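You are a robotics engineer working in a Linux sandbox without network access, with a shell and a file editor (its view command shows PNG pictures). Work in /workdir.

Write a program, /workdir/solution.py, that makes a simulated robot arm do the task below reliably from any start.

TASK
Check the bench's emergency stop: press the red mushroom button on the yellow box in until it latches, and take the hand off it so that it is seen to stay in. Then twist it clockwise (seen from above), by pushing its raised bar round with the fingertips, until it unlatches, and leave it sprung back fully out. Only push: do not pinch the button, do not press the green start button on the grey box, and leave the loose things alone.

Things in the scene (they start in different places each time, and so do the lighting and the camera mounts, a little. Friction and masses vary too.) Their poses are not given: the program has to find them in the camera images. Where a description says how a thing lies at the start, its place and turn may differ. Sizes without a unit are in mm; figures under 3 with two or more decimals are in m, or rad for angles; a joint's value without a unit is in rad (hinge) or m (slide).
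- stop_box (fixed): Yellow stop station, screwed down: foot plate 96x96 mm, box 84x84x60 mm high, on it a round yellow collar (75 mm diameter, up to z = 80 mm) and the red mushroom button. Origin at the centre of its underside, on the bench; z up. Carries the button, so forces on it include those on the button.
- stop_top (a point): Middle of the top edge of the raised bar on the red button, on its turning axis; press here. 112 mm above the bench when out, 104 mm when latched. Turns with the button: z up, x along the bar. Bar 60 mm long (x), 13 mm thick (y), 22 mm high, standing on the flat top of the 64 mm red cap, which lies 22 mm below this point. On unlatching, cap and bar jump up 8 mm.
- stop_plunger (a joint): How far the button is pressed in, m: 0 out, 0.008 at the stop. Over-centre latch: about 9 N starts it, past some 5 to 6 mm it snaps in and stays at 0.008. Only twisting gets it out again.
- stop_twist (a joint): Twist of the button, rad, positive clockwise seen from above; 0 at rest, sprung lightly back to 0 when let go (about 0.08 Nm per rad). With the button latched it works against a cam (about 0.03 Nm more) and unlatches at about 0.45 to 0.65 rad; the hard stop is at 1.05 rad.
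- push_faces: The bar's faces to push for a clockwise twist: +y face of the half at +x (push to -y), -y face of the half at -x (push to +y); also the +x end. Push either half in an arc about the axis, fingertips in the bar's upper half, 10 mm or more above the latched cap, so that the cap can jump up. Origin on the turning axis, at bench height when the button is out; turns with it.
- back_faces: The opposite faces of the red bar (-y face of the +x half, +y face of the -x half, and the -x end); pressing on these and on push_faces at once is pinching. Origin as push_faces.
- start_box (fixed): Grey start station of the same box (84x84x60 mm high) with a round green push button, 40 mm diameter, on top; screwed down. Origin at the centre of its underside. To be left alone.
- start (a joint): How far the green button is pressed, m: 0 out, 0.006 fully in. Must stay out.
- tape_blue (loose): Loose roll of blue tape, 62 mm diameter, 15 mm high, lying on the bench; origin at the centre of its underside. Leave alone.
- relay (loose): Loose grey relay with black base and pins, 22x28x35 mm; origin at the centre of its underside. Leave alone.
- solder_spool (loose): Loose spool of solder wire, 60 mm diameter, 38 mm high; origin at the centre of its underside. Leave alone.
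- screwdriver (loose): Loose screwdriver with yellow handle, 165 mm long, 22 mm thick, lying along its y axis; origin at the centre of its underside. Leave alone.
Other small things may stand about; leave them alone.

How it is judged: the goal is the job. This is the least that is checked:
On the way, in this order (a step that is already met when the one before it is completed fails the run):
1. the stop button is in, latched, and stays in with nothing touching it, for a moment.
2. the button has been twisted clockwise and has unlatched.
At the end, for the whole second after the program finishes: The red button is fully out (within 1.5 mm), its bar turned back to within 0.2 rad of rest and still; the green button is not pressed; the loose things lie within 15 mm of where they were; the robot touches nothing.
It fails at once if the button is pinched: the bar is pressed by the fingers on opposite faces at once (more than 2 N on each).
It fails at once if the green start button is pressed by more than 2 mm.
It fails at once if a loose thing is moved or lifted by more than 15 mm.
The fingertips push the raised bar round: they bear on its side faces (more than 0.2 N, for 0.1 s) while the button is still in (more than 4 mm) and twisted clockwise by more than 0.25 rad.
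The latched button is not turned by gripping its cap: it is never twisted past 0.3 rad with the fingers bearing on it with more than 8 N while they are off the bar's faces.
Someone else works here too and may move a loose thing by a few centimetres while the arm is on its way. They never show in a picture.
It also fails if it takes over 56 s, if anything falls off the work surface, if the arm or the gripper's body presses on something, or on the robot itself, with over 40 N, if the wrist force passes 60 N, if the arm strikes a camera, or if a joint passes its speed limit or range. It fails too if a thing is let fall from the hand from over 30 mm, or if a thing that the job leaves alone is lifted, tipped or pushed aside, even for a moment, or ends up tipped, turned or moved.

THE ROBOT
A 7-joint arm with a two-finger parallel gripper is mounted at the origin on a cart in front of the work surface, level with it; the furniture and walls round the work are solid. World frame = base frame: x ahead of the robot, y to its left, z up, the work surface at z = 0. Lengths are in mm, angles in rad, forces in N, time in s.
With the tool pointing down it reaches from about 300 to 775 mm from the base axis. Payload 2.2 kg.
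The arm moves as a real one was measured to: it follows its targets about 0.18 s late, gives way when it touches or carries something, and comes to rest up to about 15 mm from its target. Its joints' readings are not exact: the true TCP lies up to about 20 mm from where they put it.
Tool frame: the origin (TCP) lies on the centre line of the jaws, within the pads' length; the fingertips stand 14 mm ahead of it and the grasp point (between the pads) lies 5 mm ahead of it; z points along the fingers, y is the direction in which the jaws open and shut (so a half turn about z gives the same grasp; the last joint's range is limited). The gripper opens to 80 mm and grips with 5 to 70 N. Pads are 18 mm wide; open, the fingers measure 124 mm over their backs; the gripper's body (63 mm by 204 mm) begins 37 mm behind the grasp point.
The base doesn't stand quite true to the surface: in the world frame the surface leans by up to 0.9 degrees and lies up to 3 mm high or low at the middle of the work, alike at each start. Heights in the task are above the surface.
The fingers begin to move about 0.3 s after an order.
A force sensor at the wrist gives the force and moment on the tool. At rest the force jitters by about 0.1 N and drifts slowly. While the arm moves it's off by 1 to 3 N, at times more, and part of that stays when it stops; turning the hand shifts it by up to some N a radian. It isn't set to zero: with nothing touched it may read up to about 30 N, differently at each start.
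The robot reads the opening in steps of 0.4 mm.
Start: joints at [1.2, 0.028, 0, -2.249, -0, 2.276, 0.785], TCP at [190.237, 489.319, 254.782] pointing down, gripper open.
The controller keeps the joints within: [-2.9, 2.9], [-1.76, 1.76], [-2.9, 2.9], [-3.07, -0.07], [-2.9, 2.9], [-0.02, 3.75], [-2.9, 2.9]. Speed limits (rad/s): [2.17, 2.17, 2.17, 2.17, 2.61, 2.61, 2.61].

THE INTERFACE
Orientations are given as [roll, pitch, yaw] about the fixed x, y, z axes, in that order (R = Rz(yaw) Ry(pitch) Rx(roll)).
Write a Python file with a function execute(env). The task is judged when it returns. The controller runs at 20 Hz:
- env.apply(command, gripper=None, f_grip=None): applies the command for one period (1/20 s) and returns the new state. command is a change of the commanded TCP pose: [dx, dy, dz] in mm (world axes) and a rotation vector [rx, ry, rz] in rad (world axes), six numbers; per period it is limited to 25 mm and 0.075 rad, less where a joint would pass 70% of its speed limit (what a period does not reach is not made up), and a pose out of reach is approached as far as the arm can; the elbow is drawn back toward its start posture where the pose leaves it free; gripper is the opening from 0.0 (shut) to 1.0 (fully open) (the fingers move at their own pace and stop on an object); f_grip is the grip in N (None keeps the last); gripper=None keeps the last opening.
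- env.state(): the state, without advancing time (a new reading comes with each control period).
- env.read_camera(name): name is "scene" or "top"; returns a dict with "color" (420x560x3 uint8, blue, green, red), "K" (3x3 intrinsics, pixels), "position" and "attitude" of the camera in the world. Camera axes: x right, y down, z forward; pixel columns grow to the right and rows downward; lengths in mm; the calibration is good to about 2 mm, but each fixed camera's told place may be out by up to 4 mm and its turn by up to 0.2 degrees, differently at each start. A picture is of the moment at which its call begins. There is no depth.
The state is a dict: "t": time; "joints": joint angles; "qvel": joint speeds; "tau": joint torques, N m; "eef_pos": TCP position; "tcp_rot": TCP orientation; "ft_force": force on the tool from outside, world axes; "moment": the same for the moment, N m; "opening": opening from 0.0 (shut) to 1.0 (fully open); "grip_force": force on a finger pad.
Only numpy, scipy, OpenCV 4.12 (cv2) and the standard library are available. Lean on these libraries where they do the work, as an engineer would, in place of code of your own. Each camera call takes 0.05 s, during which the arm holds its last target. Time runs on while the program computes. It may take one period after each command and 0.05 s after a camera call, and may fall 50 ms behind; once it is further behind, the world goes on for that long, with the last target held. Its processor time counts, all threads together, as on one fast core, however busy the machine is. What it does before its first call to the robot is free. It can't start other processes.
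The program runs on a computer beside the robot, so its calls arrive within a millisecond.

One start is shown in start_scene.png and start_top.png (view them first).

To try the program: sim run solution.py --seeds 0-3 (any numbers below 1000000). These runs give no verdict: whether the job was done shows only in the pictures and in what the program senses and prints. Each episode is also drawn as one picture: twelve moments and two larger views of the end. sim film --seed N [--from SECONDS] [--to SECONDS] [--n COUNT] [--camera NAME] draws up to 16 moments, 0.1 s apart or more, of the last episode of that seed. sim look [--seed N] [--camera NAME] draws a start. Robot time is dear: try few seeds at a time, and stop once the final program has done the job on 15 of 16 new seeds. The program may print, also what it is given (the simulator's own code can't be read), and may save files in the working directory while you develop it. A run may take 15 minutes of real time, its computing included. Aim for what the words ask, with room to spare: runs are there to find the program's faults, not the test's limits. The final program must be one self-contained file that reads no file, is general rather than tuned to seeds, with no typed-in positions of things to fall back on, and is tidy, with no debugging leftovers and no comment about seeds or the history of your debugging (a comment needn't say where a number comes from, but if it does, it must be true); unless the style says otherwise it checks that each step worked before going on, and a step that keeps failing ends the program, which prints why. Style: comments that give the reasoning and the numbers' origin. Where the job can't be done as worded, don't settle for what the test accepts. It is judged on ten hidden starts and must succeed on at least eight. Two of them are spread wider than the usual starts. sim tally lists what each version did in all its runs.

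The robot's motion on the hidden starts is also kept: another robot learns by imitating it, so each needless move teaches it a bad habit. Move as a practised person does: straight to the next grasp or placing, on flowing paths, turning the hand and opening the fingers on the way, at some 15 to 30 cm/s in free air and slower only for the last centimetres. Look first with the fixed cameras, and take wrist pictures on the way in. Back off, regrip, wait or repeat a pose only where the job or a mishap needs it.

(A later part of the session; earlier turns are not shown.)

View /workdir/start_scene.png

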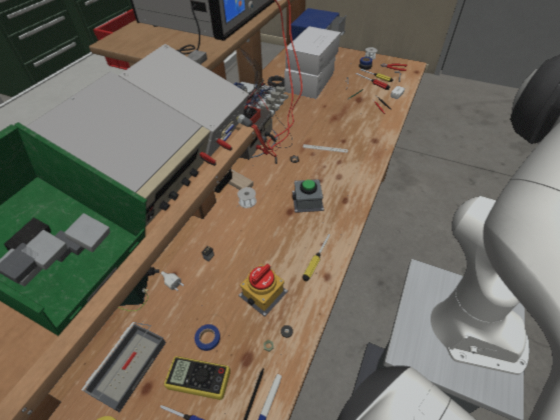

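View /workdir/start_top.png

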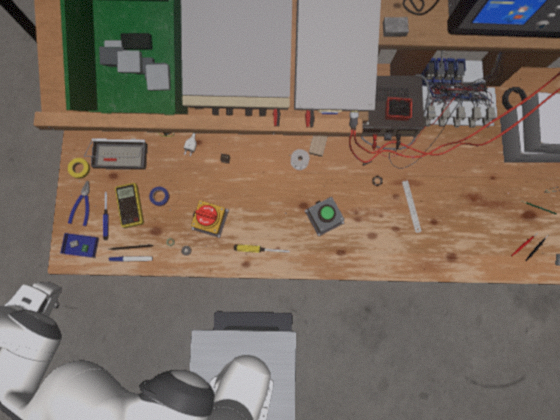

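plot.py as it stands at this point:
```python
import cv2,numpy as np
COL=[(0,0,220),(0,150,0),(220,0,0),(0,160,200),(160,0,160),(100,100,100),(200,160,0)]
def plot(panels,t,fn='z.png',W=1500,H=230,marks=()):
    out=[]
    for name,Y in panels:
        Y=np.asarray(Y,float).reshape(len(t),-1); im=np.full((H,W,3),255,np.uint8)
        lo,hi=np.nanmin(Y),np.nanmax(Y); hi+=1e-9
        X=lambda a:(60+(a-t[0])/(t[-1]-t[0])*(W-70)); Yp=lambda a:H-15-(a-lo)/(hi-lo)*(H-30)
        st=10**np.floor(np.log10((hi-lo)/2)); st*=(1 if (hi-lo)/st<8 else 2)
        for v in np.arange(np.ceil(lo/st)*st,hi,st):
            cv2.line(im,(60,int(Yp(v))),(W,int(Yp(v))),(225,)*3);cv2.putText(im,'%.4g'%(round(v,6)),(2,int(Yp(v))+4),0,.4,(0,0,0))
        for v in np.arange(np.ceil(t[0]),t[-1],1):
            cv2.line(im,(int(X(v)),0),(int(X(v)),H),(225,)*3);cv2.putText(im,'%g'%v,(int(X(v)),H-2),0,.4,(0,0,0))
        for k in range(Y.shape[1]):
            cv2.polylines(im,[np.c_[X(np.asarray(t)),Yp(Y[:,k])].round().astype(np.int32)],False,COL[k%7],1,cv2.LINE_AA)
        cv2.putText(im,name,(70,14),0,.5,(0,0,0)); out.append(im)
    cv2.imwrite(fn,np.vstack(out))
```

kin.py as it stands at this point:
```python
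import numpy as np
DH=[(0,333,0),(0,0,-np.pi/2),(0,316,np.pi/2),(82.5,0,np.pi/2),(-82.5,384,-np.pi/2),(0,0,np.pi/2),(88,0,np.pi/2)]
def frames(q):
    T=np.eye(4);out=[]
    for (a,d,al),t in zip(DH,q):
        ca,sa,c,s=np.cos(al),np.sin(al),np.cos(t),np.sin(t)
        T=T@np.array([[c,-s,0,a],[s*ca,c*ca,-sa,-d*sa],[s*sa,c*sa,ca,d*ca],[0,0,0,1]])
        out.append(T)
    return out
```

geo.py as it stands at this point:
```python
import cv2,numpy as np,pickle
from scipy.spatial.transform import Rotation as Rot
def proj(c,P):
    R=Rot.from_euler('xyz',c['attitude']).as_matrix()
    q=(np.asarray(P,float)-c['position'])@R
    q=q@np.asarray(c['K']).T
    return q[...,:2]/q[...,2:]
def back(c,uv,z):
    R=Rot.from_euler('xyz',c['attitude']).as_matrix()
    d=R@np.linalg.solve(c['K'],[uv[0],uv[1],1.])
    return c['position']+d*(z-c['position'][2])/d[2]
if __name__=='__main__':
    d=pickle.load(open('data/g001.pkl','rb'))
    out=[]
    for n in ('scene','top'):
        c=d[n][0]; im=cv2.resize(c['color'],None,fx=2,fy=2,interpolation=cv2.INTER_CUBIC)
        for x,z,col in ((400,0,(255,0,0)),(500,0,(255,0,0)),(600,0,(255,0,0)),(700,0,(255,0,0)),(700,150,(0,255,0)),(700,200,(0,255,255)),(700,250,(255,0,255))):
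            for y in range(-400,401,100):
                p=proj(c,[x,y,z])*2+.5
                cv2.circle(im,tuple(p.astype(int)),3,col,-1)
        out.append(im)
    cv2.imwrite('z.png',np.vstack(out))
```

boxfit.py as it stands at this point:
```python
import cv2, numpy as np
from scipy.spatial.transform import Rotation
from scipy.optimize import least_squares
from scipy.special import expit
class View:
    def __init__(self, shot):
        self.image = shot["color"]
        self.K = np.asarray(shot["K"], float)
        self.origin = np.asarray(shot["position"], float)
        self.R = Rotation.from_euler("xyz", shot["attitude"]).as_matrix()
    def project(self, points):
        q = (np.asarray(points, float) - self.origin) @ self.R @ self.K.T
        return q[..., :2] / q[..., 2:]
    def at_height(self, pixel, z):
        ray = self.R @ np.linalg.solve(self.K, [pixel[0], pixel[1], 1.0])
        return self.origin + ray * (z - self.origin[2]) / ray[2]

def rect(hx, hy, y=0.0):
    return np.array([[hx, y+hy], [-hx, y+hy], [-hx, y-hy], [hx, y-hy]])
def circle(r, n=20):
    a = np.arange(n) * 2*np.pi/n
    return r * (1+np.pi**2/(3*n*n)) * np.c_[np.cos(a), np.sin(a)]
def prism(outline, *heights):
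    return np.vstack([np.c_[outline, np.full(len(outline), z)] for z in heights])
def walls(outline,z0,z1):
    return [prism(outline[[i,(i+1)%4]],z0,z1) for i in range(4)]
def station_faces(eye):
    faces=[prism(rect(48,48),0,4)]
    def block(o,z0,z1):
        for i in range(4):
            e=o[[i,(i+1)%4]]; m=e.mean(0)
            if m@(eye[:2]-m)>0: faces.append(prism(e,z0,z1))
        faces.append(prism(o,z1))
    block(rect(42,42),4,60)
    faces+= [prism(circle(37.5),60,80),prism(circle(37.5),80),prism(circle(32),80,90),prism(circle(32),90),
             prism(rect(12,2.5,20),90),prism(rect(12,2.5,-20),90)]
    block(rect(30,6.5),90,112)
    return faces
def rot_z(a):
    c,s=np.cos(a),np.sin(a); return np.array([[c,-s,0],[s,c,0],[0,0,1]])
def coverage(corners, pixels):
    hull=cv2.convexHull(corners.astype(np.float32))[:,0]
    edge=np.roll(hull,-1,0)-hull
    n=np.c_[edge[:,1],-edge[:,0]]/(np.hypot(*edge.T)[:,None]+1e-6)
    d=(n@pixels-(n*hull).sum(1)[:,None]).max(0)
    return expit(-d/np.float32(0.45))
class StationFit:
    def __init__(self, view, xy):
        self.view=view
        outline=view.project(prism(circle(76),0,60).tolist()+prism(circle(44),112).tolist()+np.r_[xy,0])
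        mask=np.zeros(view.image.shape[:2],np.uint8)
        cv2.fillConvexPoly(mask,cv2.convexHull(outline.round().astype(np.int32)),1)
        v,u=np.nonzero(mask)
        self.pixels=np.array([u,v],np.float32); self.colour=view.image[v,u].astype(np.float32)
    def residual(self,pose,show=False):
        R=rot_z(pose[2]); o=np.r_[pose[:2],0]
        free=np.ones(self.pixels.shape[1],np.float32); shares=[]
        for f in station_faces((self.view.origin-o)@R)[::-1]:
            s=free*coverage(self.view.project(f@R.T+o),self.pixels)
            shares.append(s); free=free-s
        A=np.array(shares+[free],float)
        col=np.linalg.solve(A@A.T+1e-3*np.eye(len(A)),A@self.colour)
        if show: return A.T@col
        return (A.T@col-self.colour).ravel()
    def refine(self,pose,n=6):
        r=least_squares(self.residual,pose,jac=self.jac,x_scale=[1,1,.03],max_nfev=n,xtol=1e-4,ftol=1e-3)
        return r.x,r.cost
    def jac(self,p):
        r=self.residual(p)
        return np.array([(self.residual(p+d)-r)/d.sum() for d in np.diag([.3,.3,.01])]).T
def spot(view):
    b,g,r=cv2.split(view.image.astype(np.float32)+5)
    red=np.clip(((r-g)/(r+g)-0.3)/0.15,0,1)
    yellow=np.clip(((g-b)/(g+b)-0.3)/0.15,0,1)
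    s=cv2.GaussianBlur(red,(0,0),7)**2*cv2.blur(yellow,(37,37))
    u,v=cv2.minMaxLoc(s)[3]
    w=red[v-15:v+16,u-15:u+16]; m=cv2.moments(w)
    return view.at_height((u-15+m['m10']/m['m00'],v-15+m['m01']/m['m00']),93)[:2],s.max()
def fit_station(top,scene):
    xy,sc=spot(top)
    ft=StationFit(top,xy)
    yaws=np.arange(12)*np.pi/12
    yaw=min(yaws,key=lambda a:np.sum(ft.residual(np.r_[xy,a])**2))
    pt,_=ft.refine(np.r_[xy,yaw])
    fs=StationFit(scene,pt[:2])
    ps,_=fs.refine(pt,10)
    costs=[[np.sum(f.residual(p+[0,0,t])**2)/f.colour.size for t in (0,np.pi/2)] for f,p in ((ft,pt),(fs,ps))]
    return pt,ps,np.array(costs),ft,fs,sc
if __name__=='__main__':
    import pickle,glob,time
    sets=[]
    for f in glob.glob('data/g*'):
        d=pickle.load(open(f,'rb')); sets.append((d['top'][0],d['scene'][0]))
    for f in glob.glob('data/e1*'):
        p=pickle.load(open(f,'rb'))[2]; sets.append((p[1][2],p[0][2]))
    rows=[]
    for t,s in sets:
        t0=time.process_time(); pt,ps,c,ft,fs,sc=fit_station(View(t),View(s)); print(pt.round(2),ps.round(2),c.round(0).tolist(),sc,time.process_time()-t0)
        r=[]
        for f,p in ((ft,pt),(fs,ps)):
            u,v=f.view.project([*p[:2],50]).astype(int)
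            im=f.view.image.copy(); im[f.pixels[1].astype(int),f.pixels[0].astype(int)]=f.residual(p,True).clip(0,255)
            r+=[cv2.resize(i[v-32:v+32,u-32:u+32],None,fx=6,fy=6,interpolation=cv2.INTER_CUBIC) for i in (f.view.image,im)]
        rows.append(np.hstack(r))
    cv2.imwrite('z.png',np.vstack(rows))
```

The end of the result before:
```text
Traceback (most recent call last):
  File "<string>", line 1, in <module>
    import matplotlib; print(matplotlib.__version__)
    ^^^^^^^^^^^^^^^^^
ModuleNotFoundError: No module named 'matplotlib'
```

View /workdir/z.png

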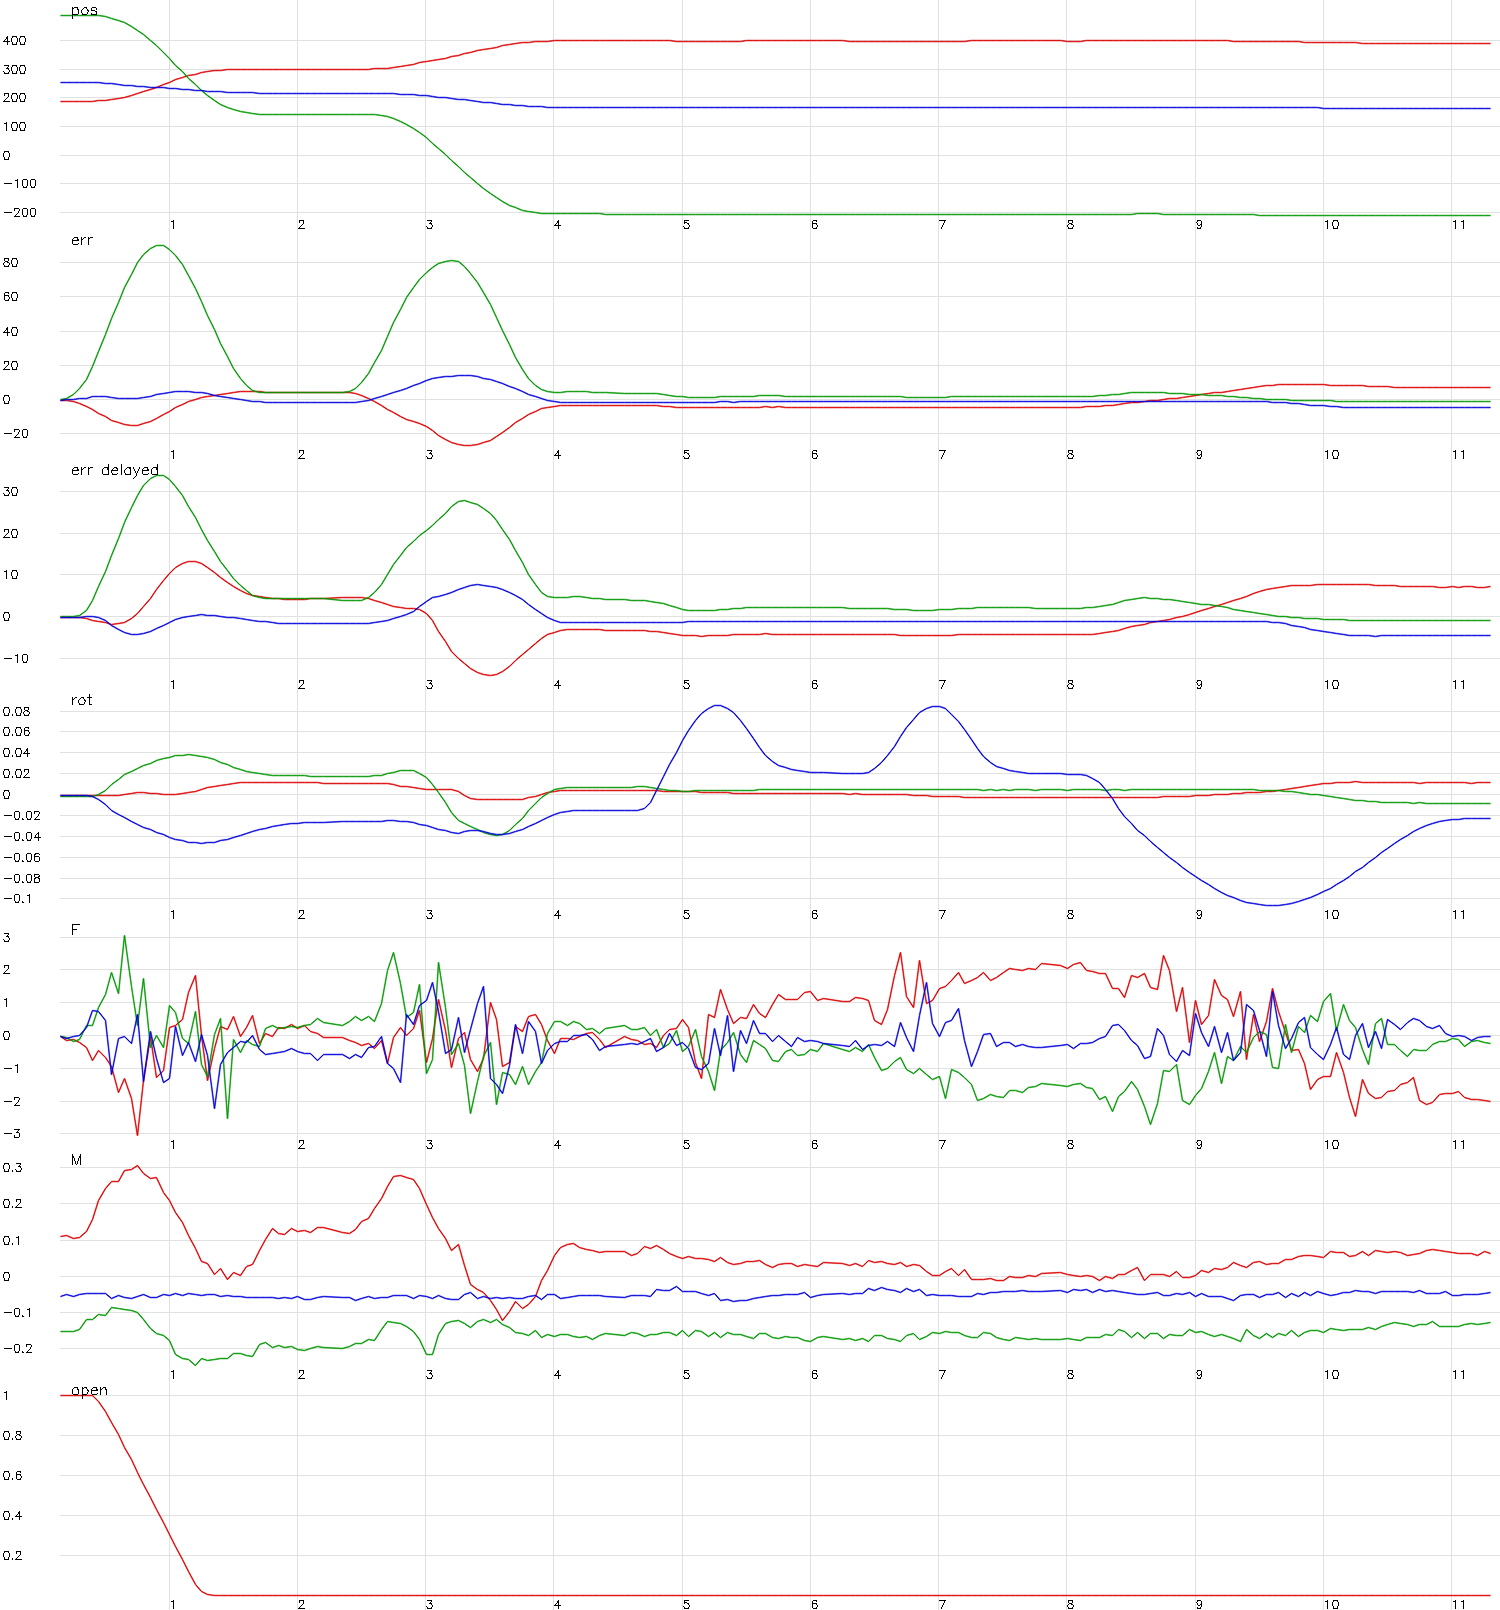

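```bash
cd /workdir; python3 -c "
from geo import *
d=pickle.load(open('data/g001.pkl','rb'))
# orthographic resampling of both views on planes: the right height makes the shelf coincide
rows=[]
X,Y=np.meshgrid(np.arange(860,660,-1.),np.arange(400,-450,-1.),indexing='ij')
for z in (130,170,210):
  for n in ('scene','top'):
    c=d[n][0];uv=proj(c,np.dstack([X,Y,X*0+z])).astype(np.float32)
    im=cv2.remap(c['color'],uv[...,0],uv[...,1],cv2.INTER_CUBIC)
    for x in (700,750,800): cv2.line(im,(0,860-x),(30,860-x),(0,255,0)); cv2.line(im,(400,860-x),(410,860-x),(0,255,0))
    cv2.putText(im,'%s z=%d'%(n,z),(40,190),0,.5,(255,255,255))
    rows.append(im)
cv2.imwrite('z.png',cv2.resize(np.vstack(rows),None,fx=1.4,fy=1.4))
"
```

View /workdir/z.png

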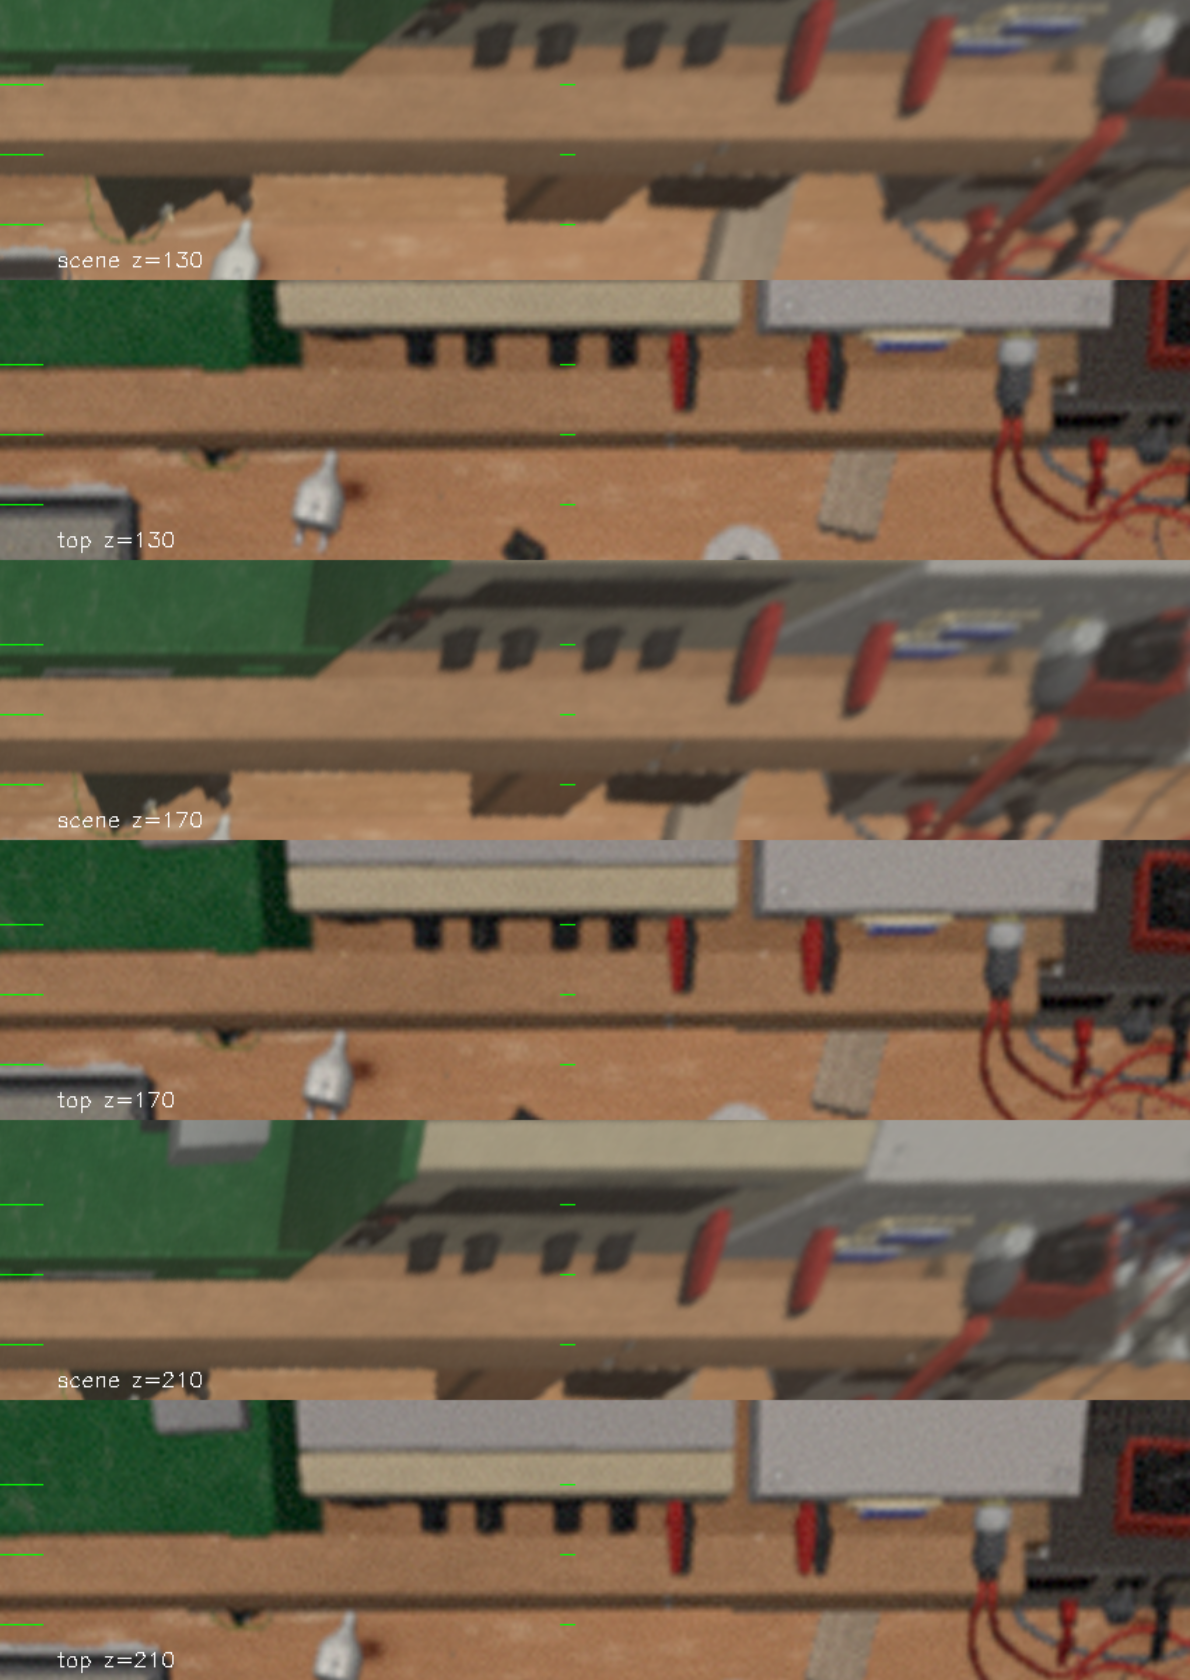

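```bash
cd /workdir; python3 - <<'E'
src=open('boxfit.py').read().split("if __name__")[0]
src+='''
import pickle
DT=.05
class Arm:
    def __init__(s,env):
        s.env=env; s.state=env.state(); s.log=[]; s.pics=[]; s.tag=''
        s.ref=s.state['eef_pos'].copy(); s.cmd=s.ref.copy(); s.exp=s.ref.copy(); s.bias=np.zeros(3)
        s.yaw=s.state['tcp_rot'][2]; s.zero=s.state['ft_force'].copy()
    @property
    def pos(s): return s.state['eef_pos']
    @property
    def force(s): return s.state['ft_force']-s.zero
    def step(s,ref,yaw=None,gain=1.):
        e=s.exp-s.pos
        s.bias=np.clip(s.bias+.3*gain*e,-30,30)
        cmd=ref+s.bias+0.8*gain*e
        dy=0 if yaw is None else yaw-s.yaw
        s.state=s.env.apply([*(cmd-s.cmd),0,0,dy],gripper=0.,f_grip=20)
        s.cmd=cmd; s.yaw+=dy; s.exp=s.exp+.23*(s.ref*.3+ref*.7-s.exp); s.ref=np.array(ref,float)
        s.log.append((s.tag,s.ref.copy(),s.cmd.copy(),s.exp.copy(),s.zero.copy(),s.state))
    def snap(s):
        for n in ('scene','top'):
            st=s.env.state(); s.pics.append((n,st,s.env.read_camera(n)))
            s.exp=s.exp+.23*(s.ref-s.exp)
        s.state=s.env.state()
    def go(s,p,T,hold=0,yaw=None,gain=1.,snaps=()):
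        p0=s.ref.copy(); y0=s.yaw; n=int(T/DT)
        for i in range(1,n+hold+1):
            u=min(1,i/n); u=u*u*(3-2*u)
            s.step(p0+(p-p0)*u,None if yaw is None else y0+(yaw-y0)*u,gain)
            if i in [int(x*n) for x in snaps]: s.snap()
    def tare(s): s.zero=np.mean([l[-1]['ft_force'] for l in s.log[-3:]],0)
    def probe(s,d,v,dist,F):
        s.tare(); p0=s.ref.copy()
        for i in range(int(dist/v/DT)):
            s.step(s.ref+d*v*DT)
            if -s.force@d>F: return s.pos.copy()
        return None
def execute(env):
    a=Arm(env); a.snap()
    pt,ps,c,ft,fs,sc=fit_station(View(a.pics[1][2]),View(a.pics[0][2]))
    B=(pt+ps)/2; print(pt,ps,c)
    res={}
    try: work(a,B,res)
    finally:
        print(res)
        pickle.dump((pt,ps,res,a.log,a.pics),open('data/p_%d_%d.pkl'%(B[0],B[1]),'wb'))
def work(a,B,res):
    Z=np.array([0,0,1.]); ex=rot_z(B[2])[:,0]
    if ex[0]>0: ex=-ex
    ey=np.cross(Z,ex); C=np.r_[B[:2],0]; res['ex']=ex; res['C0']=C.copy()
    a.tag='travel'; a.go(C+Z*160,2.8,0,0.,0.,(.5,.65,.8)); a.go(C+Z*160,.3); a.snap()
    a.tag='top'; p=a.probe(-Z,25,70,3); res['top']=p; zt=p[2]
    if zt<112: zt+=22
    up=zt+8; lo=zt-9
    def side(name,d,start,at):
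        a.tag='move'; a.go(np.r_[a.ref[:2],up],.4); a.go(at-d*start+Z*up,.7); a.go(at-d*start+Z*lo,.5,3)
        a.tag=name; p=a.probe(d,20,start,2.); res[name]=p
        a.tag='move'; a.go(p-d*3,.2)
        return (p-res['C0'])
    y1=side('y+',-ey,34,C)@ey; y2=side('y-',ey,32-(y1-17),C)@ey
    C=C+ey*(y1+y2)/2
    x1=side('x+',-ex,56,C)@ex; x2=side('x-',ex,50-(x1-40),C)@ex
    C=C+ex*(x1+x2)/2; res['C']=C
    print('off',C-res['C0'],'halfy',(y1-y2)/2-6.5,'halfx',(x1-x2)/2-30,'ztop',zt,'ex',ex)
    a.tag='move'; a.go(np.r_[a.ref[:2],up],.4); a.go(C+Z*up,.7,3); a.snap()
    a.tag='press'; p=a.probe(-Z,20,45,22); res['press']=p
    a.tag='lift'; a.go(C+Z*(zt+4),.5)
    s=23; st=C+ex*s+ey*26
    a.go(st+Z*(zt+4),.6); a.go(st+Z*(zt-18),.6,4); a.tare()
    a.tag='twist'; st=C+ex*s+ey*17+Z*(zt-18); a.go(st,.4)
    for th in np.arange(0,1.25,.03):
        a.step(C+rot_z(-th)@(st-C))
        if np.linalg.norm(a.force)>11: break
    print('th',th)
    a.tag='back'
    for t in np.arange(th,-.2,-.08): a.step(C+rot_z(-t)@(st-C))
    a.go(a.ref+Z*50,.6); a.go(C+[-100,-60,230],.9,4); a.snap()
'''
open('ex2.py','w').write(src)
E
sim run ex2.py --seeds 0,2
```

```text
seed 0: ran (25.02 s, 0.12 s of it while the program computed)
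  peaks (forces smoothed over 0.04 s; joint_speed as a share of its limit): {'wrist_N': 24.54, 'joint_speed': 0.39}
  printed:
    [ 406.39076412 -208.97597162    0.60055665] [ 398.73133833 -209.41824544    0.60357683] [[212.02367128 260.00831228]
     [137.87151094 196.13215409]]
    off [ 5.34280022 -7.96783485  0.        ] halfy 15.563781667168119 halfx 14.762954530716463 ztop 134.04885449417506 ex [-0.82416688 -0.56634702 -0.        ]
    th 1.17
    {'ex': array([-0.82416688, -0.56634702, -0.        ]), 'C0': array([ 402.56105122, -209.19710853,    0.        ]), 'top': array([ 405.87751078, -206.2991979 ,  134.04885449]), 'y+': array([ 422.22614355, -234.09403198,  123.76495906]), 'y-': array([ 397.75314418, -197.36924523,  124.39961824]), 'x+': array([ 372.19144061, -244.23309703,  125.84538071]), 'x-': array([ 442.93431162, -189.1043926 ,  123.2029057 ]), 'C': array([ 407.90385145, -217.16494337,    0.        ]), 'press': array([ 407.44143328, -217.9068334 ,  126.0312921 ])}
seed 2: ran (24.88 s, 0.13 s of it while the program computed)
  peaks (forces smoothed over 0.04 s; joint_speed as a share of its limit): {'wrist_N': 27.4, 'joint_speed': 0.38}
  printed:
    [615.36506228 169.26462295   2.59419864] [607.95795759 174.28082388   2.59538929] [[139.93659767 213.82403491]
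     [128.23283224 164.45096154]]
    off [ 7.6422422  -6.31984966  0.        ] halfy 14.28057154252215 halfx 10.21078589678509 ztop 135.32141533959174 ex [-0.85419344  0.51995536  0.        ]
    th 0.21
    {'ex': array([-0.85419344,  0.51995536,  0.        ]), 'C0': array([611.66150993, 171.77272342,   0.        ]), 'top': array([610.96811331, 170.94449624, 135.32141534]), 'y+': array([598.35979306, 153.87394164, 127.18557489]), 'y-': array([624.91104843, 186.36737279, 127.28505456]), 'x+': array([583.84375654, 184.53353189, 125.52325966]), 'x-': array([655.66380876, 147.85085456, 127.15258672]), 'C': array([619.30375213, 165.45287376,   0.        ]), 'press': array([621.40963609, 166.02028482, 126.50446958])}
seed 0 drawn, picture: /workdir/pics/film_6_0.png
seed 2 drawn, picture: /workdir/pics/film_6_2.png
2 run
```

```bash
cd /workdir; cat > v3.py <<'E'
import pickle,numpy as np,sys
from plot import plot
pt,ps,res,log,pics=pickle.load(open(sys.argv[1],'rb'))
t0,t1=float(sys.argv[2]),float(sys.argv[3])
log=[l for l in log if t0<=l[-1]['t']<=t1]
ex=res['ex'];R=np.array([ex,np.cross([0,0,1],ex),[0,0,1]]).T
C=res.get('C',res['C0'])+[0,0,res['top'][2]]
t=np.array([l[-1]['t'] for l in log]);P=np.array([l[-1]['eef_pos'] for l in log]);F=np.array([l[-1]['ft_force']-l[4] for l in log]);M=np.array([l[-1]['moment'] for l in log])
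E=np.array([l[3] for l in log]);Cm=np.array([l[2] for l in log])
tag=None
for l in log:
    if l[0]!=tag: tag=l[0];print(tag,round(l[-1]['t'],2),end='; ')
plot([('pos',np.clip((P-C)@R,-60,60)),('pos-exp',np.clip((P-E)@R,-15,15)),('cmd-pos',np.clip((Cm-P)@R,-40,40)),('F',np.clip(F@R,-15,25)),('M',(M-M[0])@R)],t,H=300)
E
python3 v3.py data/p_402_-209.pkl 3 24
```

View /workdir/z.png

View /workdir/pics/film_6_0.png

```text
travel 3.02; top 3.67; move 4.97; y+ 6.67; move 7.22; y- 9.12; move 9.42; x+ 11.32; move 12.17; x- 14.07; move 14.32; press 15.82; lift 16.92; twist 18.72; back 21.12;
```

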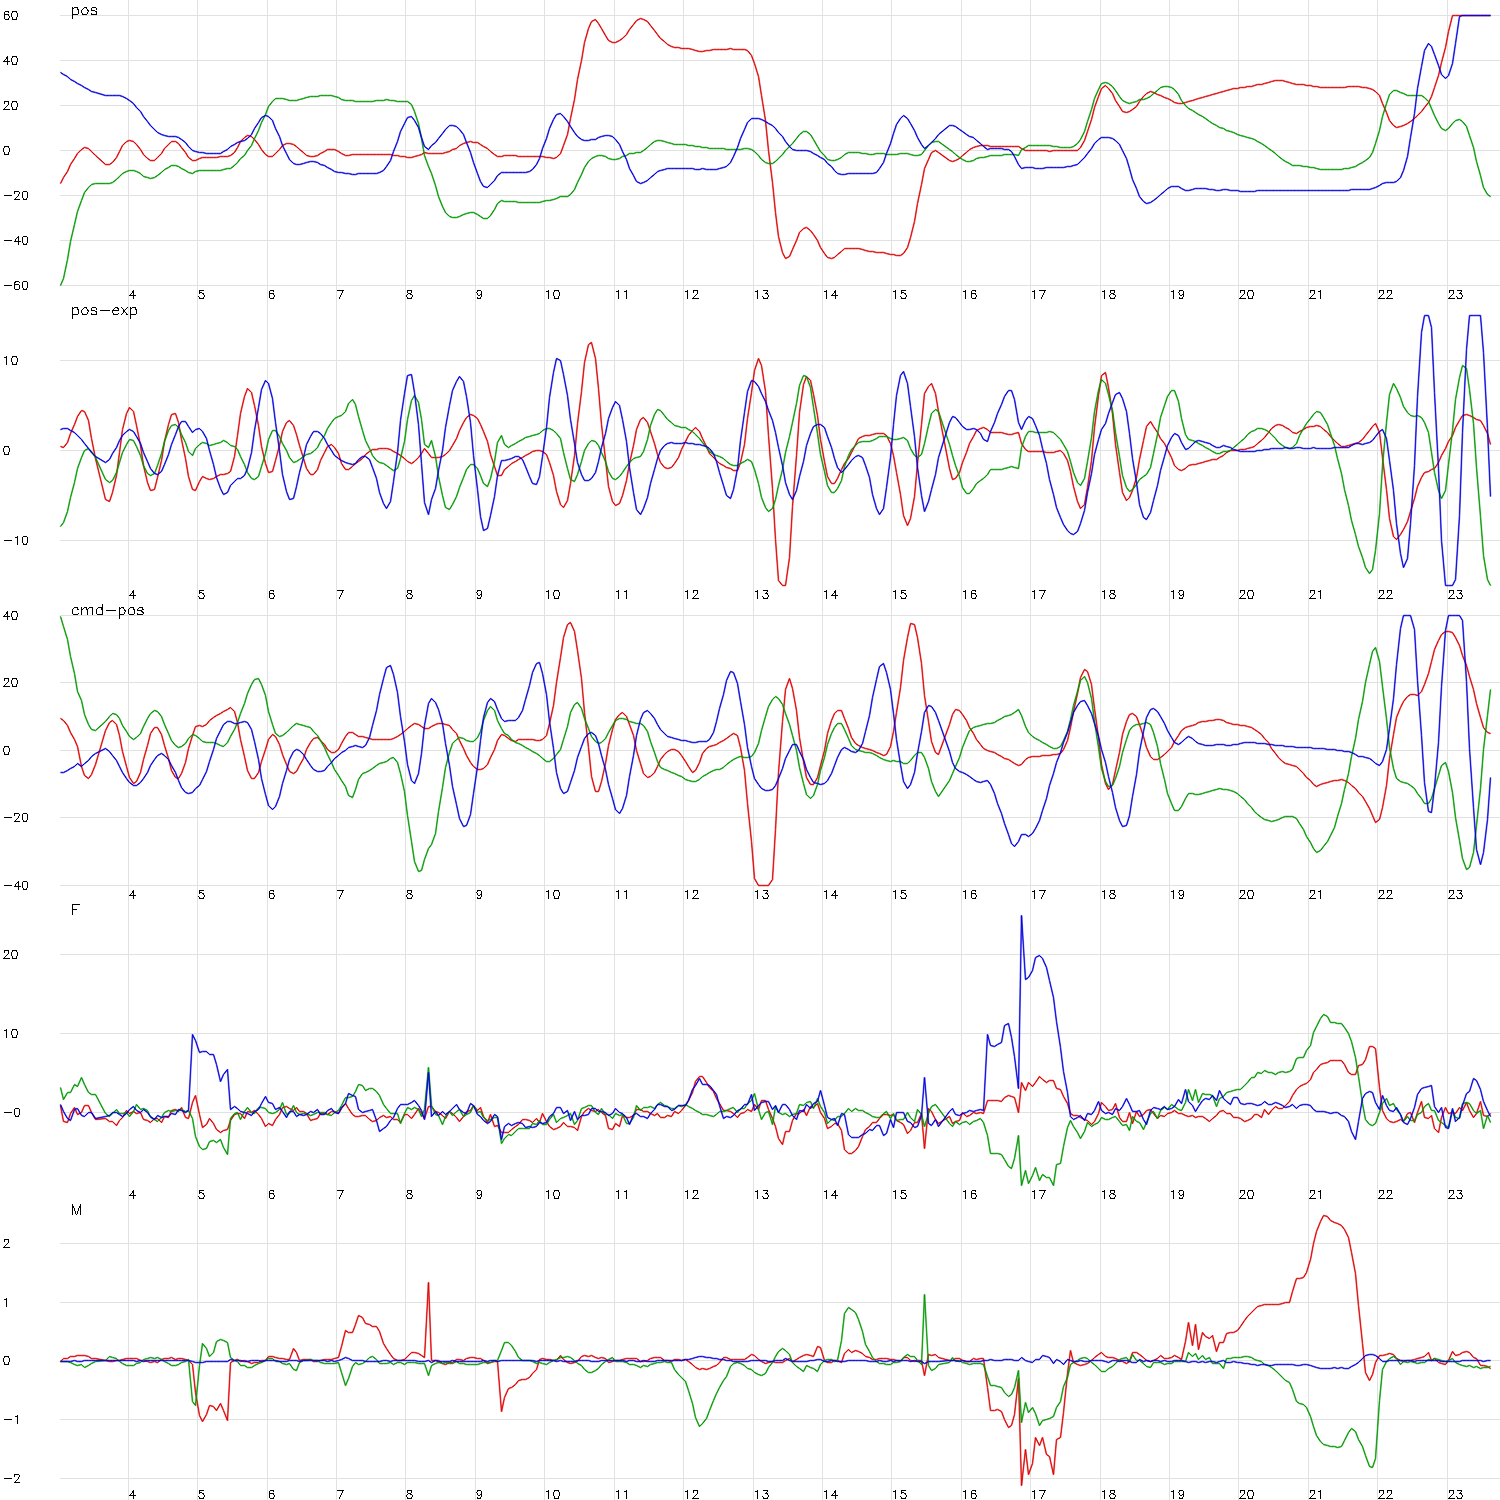

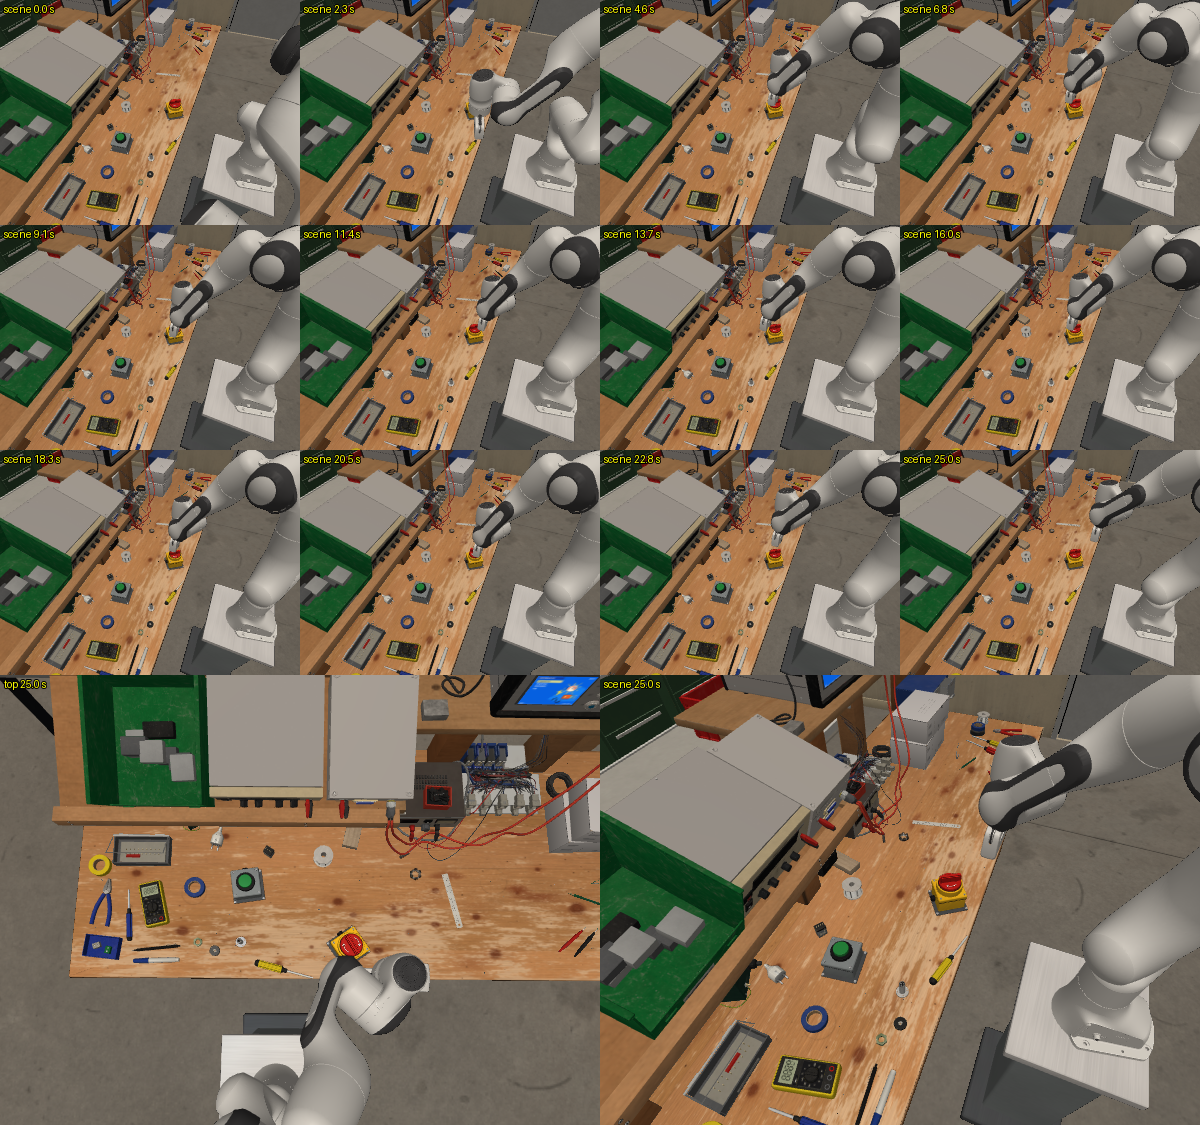

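```bash
cd /workdir; cat > ident.py <<'E'
import pickle,glob,numpy as np
from kin import frames
from scipy.spatial.transform import Rotation as Rot
np.set_printoptions(precision=3,suppress=True,linewidth=170)
def jac(q):
    F=frames(q); p=F[6][:3,3]+205.6*F[6][:3,2]
    return np.array([np.r_[np.cross(T[:3,2],p-T[:3,3])/1000,T[:3,2]] for T in F]).T
runs=[]
for f in glob.glob('data/e1*'):
    B,log,p=pickle.load(open(f,'rb')); runs.append([(c[:3],c[3],s,np.zeros(3),'') for c,s in log])
for f in glob.glob('data/p_*')[:2]:
    pt,ps,res,log,p=pickle.load(open(f,'rb'))
    y0=p[0][1]['tcp_rot'][2]; r=[]
    for i,l in enumerate(log):
        u=min(1,(i+1)/int(2.8/.05)); r.append((l[2],y0*(1-u*u*(3-2*u)),l[-1],l[-1]['ft_force']-l[4],l[0]))
    runs.append(r)
if __name__=='__main__':
  for d in (0,.025,.05,.075,.1,.125):
    X=[];Y=[]
    for r in runs:
        t=np.array([l[2]['t'] for l in r]); C=np.array([np.r_[l[0],l[1]] for l in r]); V=np.array([l[2]['qvel'] for l in r]); A=np.gradient(V,t,axis=0)
        for i in range(5,len(r)-3):
            s=r[i][2]
            if max(np.linalg.norm(l[3]) for l in r[i-1:i+2])>2.5: continue
            c=np.array([np.interp(t[i]-d+.025,t,C[:,k]) for k in range(4)])
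            e=np.r_[(c[:3]-s['eef_pos'])/1000,(Rot.from_euler('xyz',[np.pi,0,c[3]])*Rot.from_euler('xyz',s['tcp_rot']).inv()).as_rotvec()]
            J=jac(s['joints']); Y.append(np.linalg.pinv(J)@e); X.append((V[i],A[i],s['tau'],s['joints']))
    X=np.array(X);Y=np.array(Y); print('delay',d)
    for j in range(7):
        m=abs(X[:,0,j])>.012
        A=np.c_[X[m,0,j],np.sign(X[m,0,j]),X[m,1,j],np.ones(m.sum())]
        c=np.linalg.lstsq(A,Y[m,j],rcond=None)[0]; print(j,m.sum(),c*1000,'rms',np.std(Y[m,j]-A@c)*1000)
E
python3 ident.py
```

```text
delay 0
0 676 [163.109   0.927  16.311   5.856] rms 15.241096510950042
1 439 [231.239  17.159  25.171  -8.164] rms 18.05540881658098
2 628 [194.133  -0.907   2.918 -11.562] rms 14.213810678047677
3 388 [262.081  18.317  23.008  -9.141] rms 16.14103412536015
4 224 [127.496  24.353  -0.893   7.297] rms 15.575602536516922
5 402 [119.007  20.529  21.141  -1.392] rms 14.21798484879137
6 486 [203.487  23.097  15.757  -8.45 ] rms 13.883206703597478
delay 0.025
0 676 [144.94    1.996  13.244   6.006] rms 13.691530324764352
1 439 [220.85   16.418  21.049  -8.017] rms 14.813091984511097
2 628 [173.385  -0.828   0.931 -10.217] rms 12.871760530249295
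3 388 [245.292  18.175  18.446  -8.074] rms 13.043571460665943
4 224 [115.939  23.506  -1.873   7.544] rms 13.726087820858137
5 402 [122.181  20.387  17.591  -2.392] rms 12.518360723478766
6 486 [182.394  22.881  11.2    -8.092] rms 12.044202599678115
delay 0.05
0 676 [125.523   2.802  10.271   5.806] rms 12.24239948475929
1 439 [207.02   15.591  16.572  -7.818] rms 12.517328571992525
2 628 [151.38   -0.776  -0.484  -8.828] rms 11.498108161341797
3 388 [225.042  18.118  13.603  -7.215] rms 11.062454154492729
4 224 [102.137  22.671  -2.697   7.679] rms 12.10207898387702
5 402 [116.577  20.273  13.505  -3.066] rms 11.38253088831563
6 486 [159.674  22.85    7.319  -7.949] rms 10.763509939204159
delay 0.075
0 676 [106.105   3.608   7.298   5.606] rms 10.899986937593855
1 439 [193.19   14.764  12.095  -7.619] rms 10.638232094457985
2 628 [129.375  -0.723  -1.899  -7.44 ] rms 10.196974887261023
3 388 [204.792  18.062   8.761  -6.356] rms 9.562951452058062
4 224 [88.335 21.836 -3.521  7.813] rms 10.58701045252131
5 402 [110.973  20.158   9.419  -3.741] rms 10.57517195701054
6 486 [136.955  22.819   3.438  -7.806] rms 9.730226389318197
delay 0.1
0 676 [85.8    4.086  4.72   5.063] rms 9.61202851201126
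1 439 [175.888  13.829   7.799  -7.376] rms 9.658312547933878
2 628 [106.427  -0.706  -2.593  -6.006] rms 8.897686877467187
3 388 [181.058  18.117   4.323  -5.71 ] rms 8.819462783284774
4 224 [72.015 21.076 -4.088  7.861] rms 9.347591199162517
5 402 [96.611 19.992  5.487 -4.112] rms 10.01403626166128
6 486 [113.005  22.853   0.485  -7.774] rms 8.953644046091885
delay 0.125
0 676 [65.496  4.564  2.143  4.52 ] rms 8.454112696711396
1 439 [158.587  12.894   3.503  -7.132] rms 9.06272491121945
2 628 [83.48  -0.689 -3.286 -4.573] rms 7.7220036401372845
3 388 [157.325  18.173  -0.115  -5.065] rms 8.391330782604081
4 224 [55.695 20.315 -4.655  7.909] rms 8.25635784144558
5 402 [82.249 19.827  1.554 -4.482] rms 9.655781796039642
6 486 [89.054 22.886 -2.467 -7.742] rms 8.344116856199223
```

```bash
cd /workdir; cat > id2.py <<'E'
from ident import *
from plot import plot
m=[4.970684,0.646926,3.228604,3.587895,1.225946,1.666555,0.735522]
com=np.array([(0.003875,0.002081,-0.04762),(-0.003141,-0.02872,0.003495),(0.027518,0.039252,-0.066502),(-0.05317,0.104419,0.027454),(-0.011953,0.041065,-0.038437),(0.060149,-0.014117,-0.010517),(0.010517,-0.004252,0.061597)])
def grav(q):
    F=frames(q); t=np.zeros(7)
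    bodies=[(i,m[i],com[i]) for i in range(7)]+[(6,.76,np.array([-.007,.007,.138]))]
    for i,mi,c in bodies:
        p=F[i][:3,3]/1000+F[i][:3,:3]@c
        for j in range(i+1): t[j]+=F[j][:3,2]@np.cross(p-F[j][:3,3]/1000,[0,0,9.81*mi])
    return t
if __name__=='__main__':
    r=runs[2][:230]; t=np.array([l[2]['t'] for l in r])
    T=np.array([l[2]['tau']-grav(l[2]['joints']) for l in r]); V=np.array([l[2]['qvel'] for l in r]); Q=np.array([l[2]['joints'] for l in r])
    E=[]
    for l in r:
        s=l[2]; e=np.r_[(l[0]-s['eef_pos'])/1000,(Rot.from_euler('xyz',[np.pi,0,l[1]])*Rot.from_euler('xyz',s['tcp_rot']).inv()).as_rotvec()]
        E.append(np.linalg.pinv(jac(s['joints']))@e)
    E=np.array(E)
    plot([('q',Q-Q[-1])]+[('j%d tau, 10*v, 40*e'%(j+1),np.clip(np.c_[T[:,j],10*V[:,j],40*E[:,j]],-4,4)) for j in range(6)],t)
E
python3 id2.py
```

View /workdir/z.png

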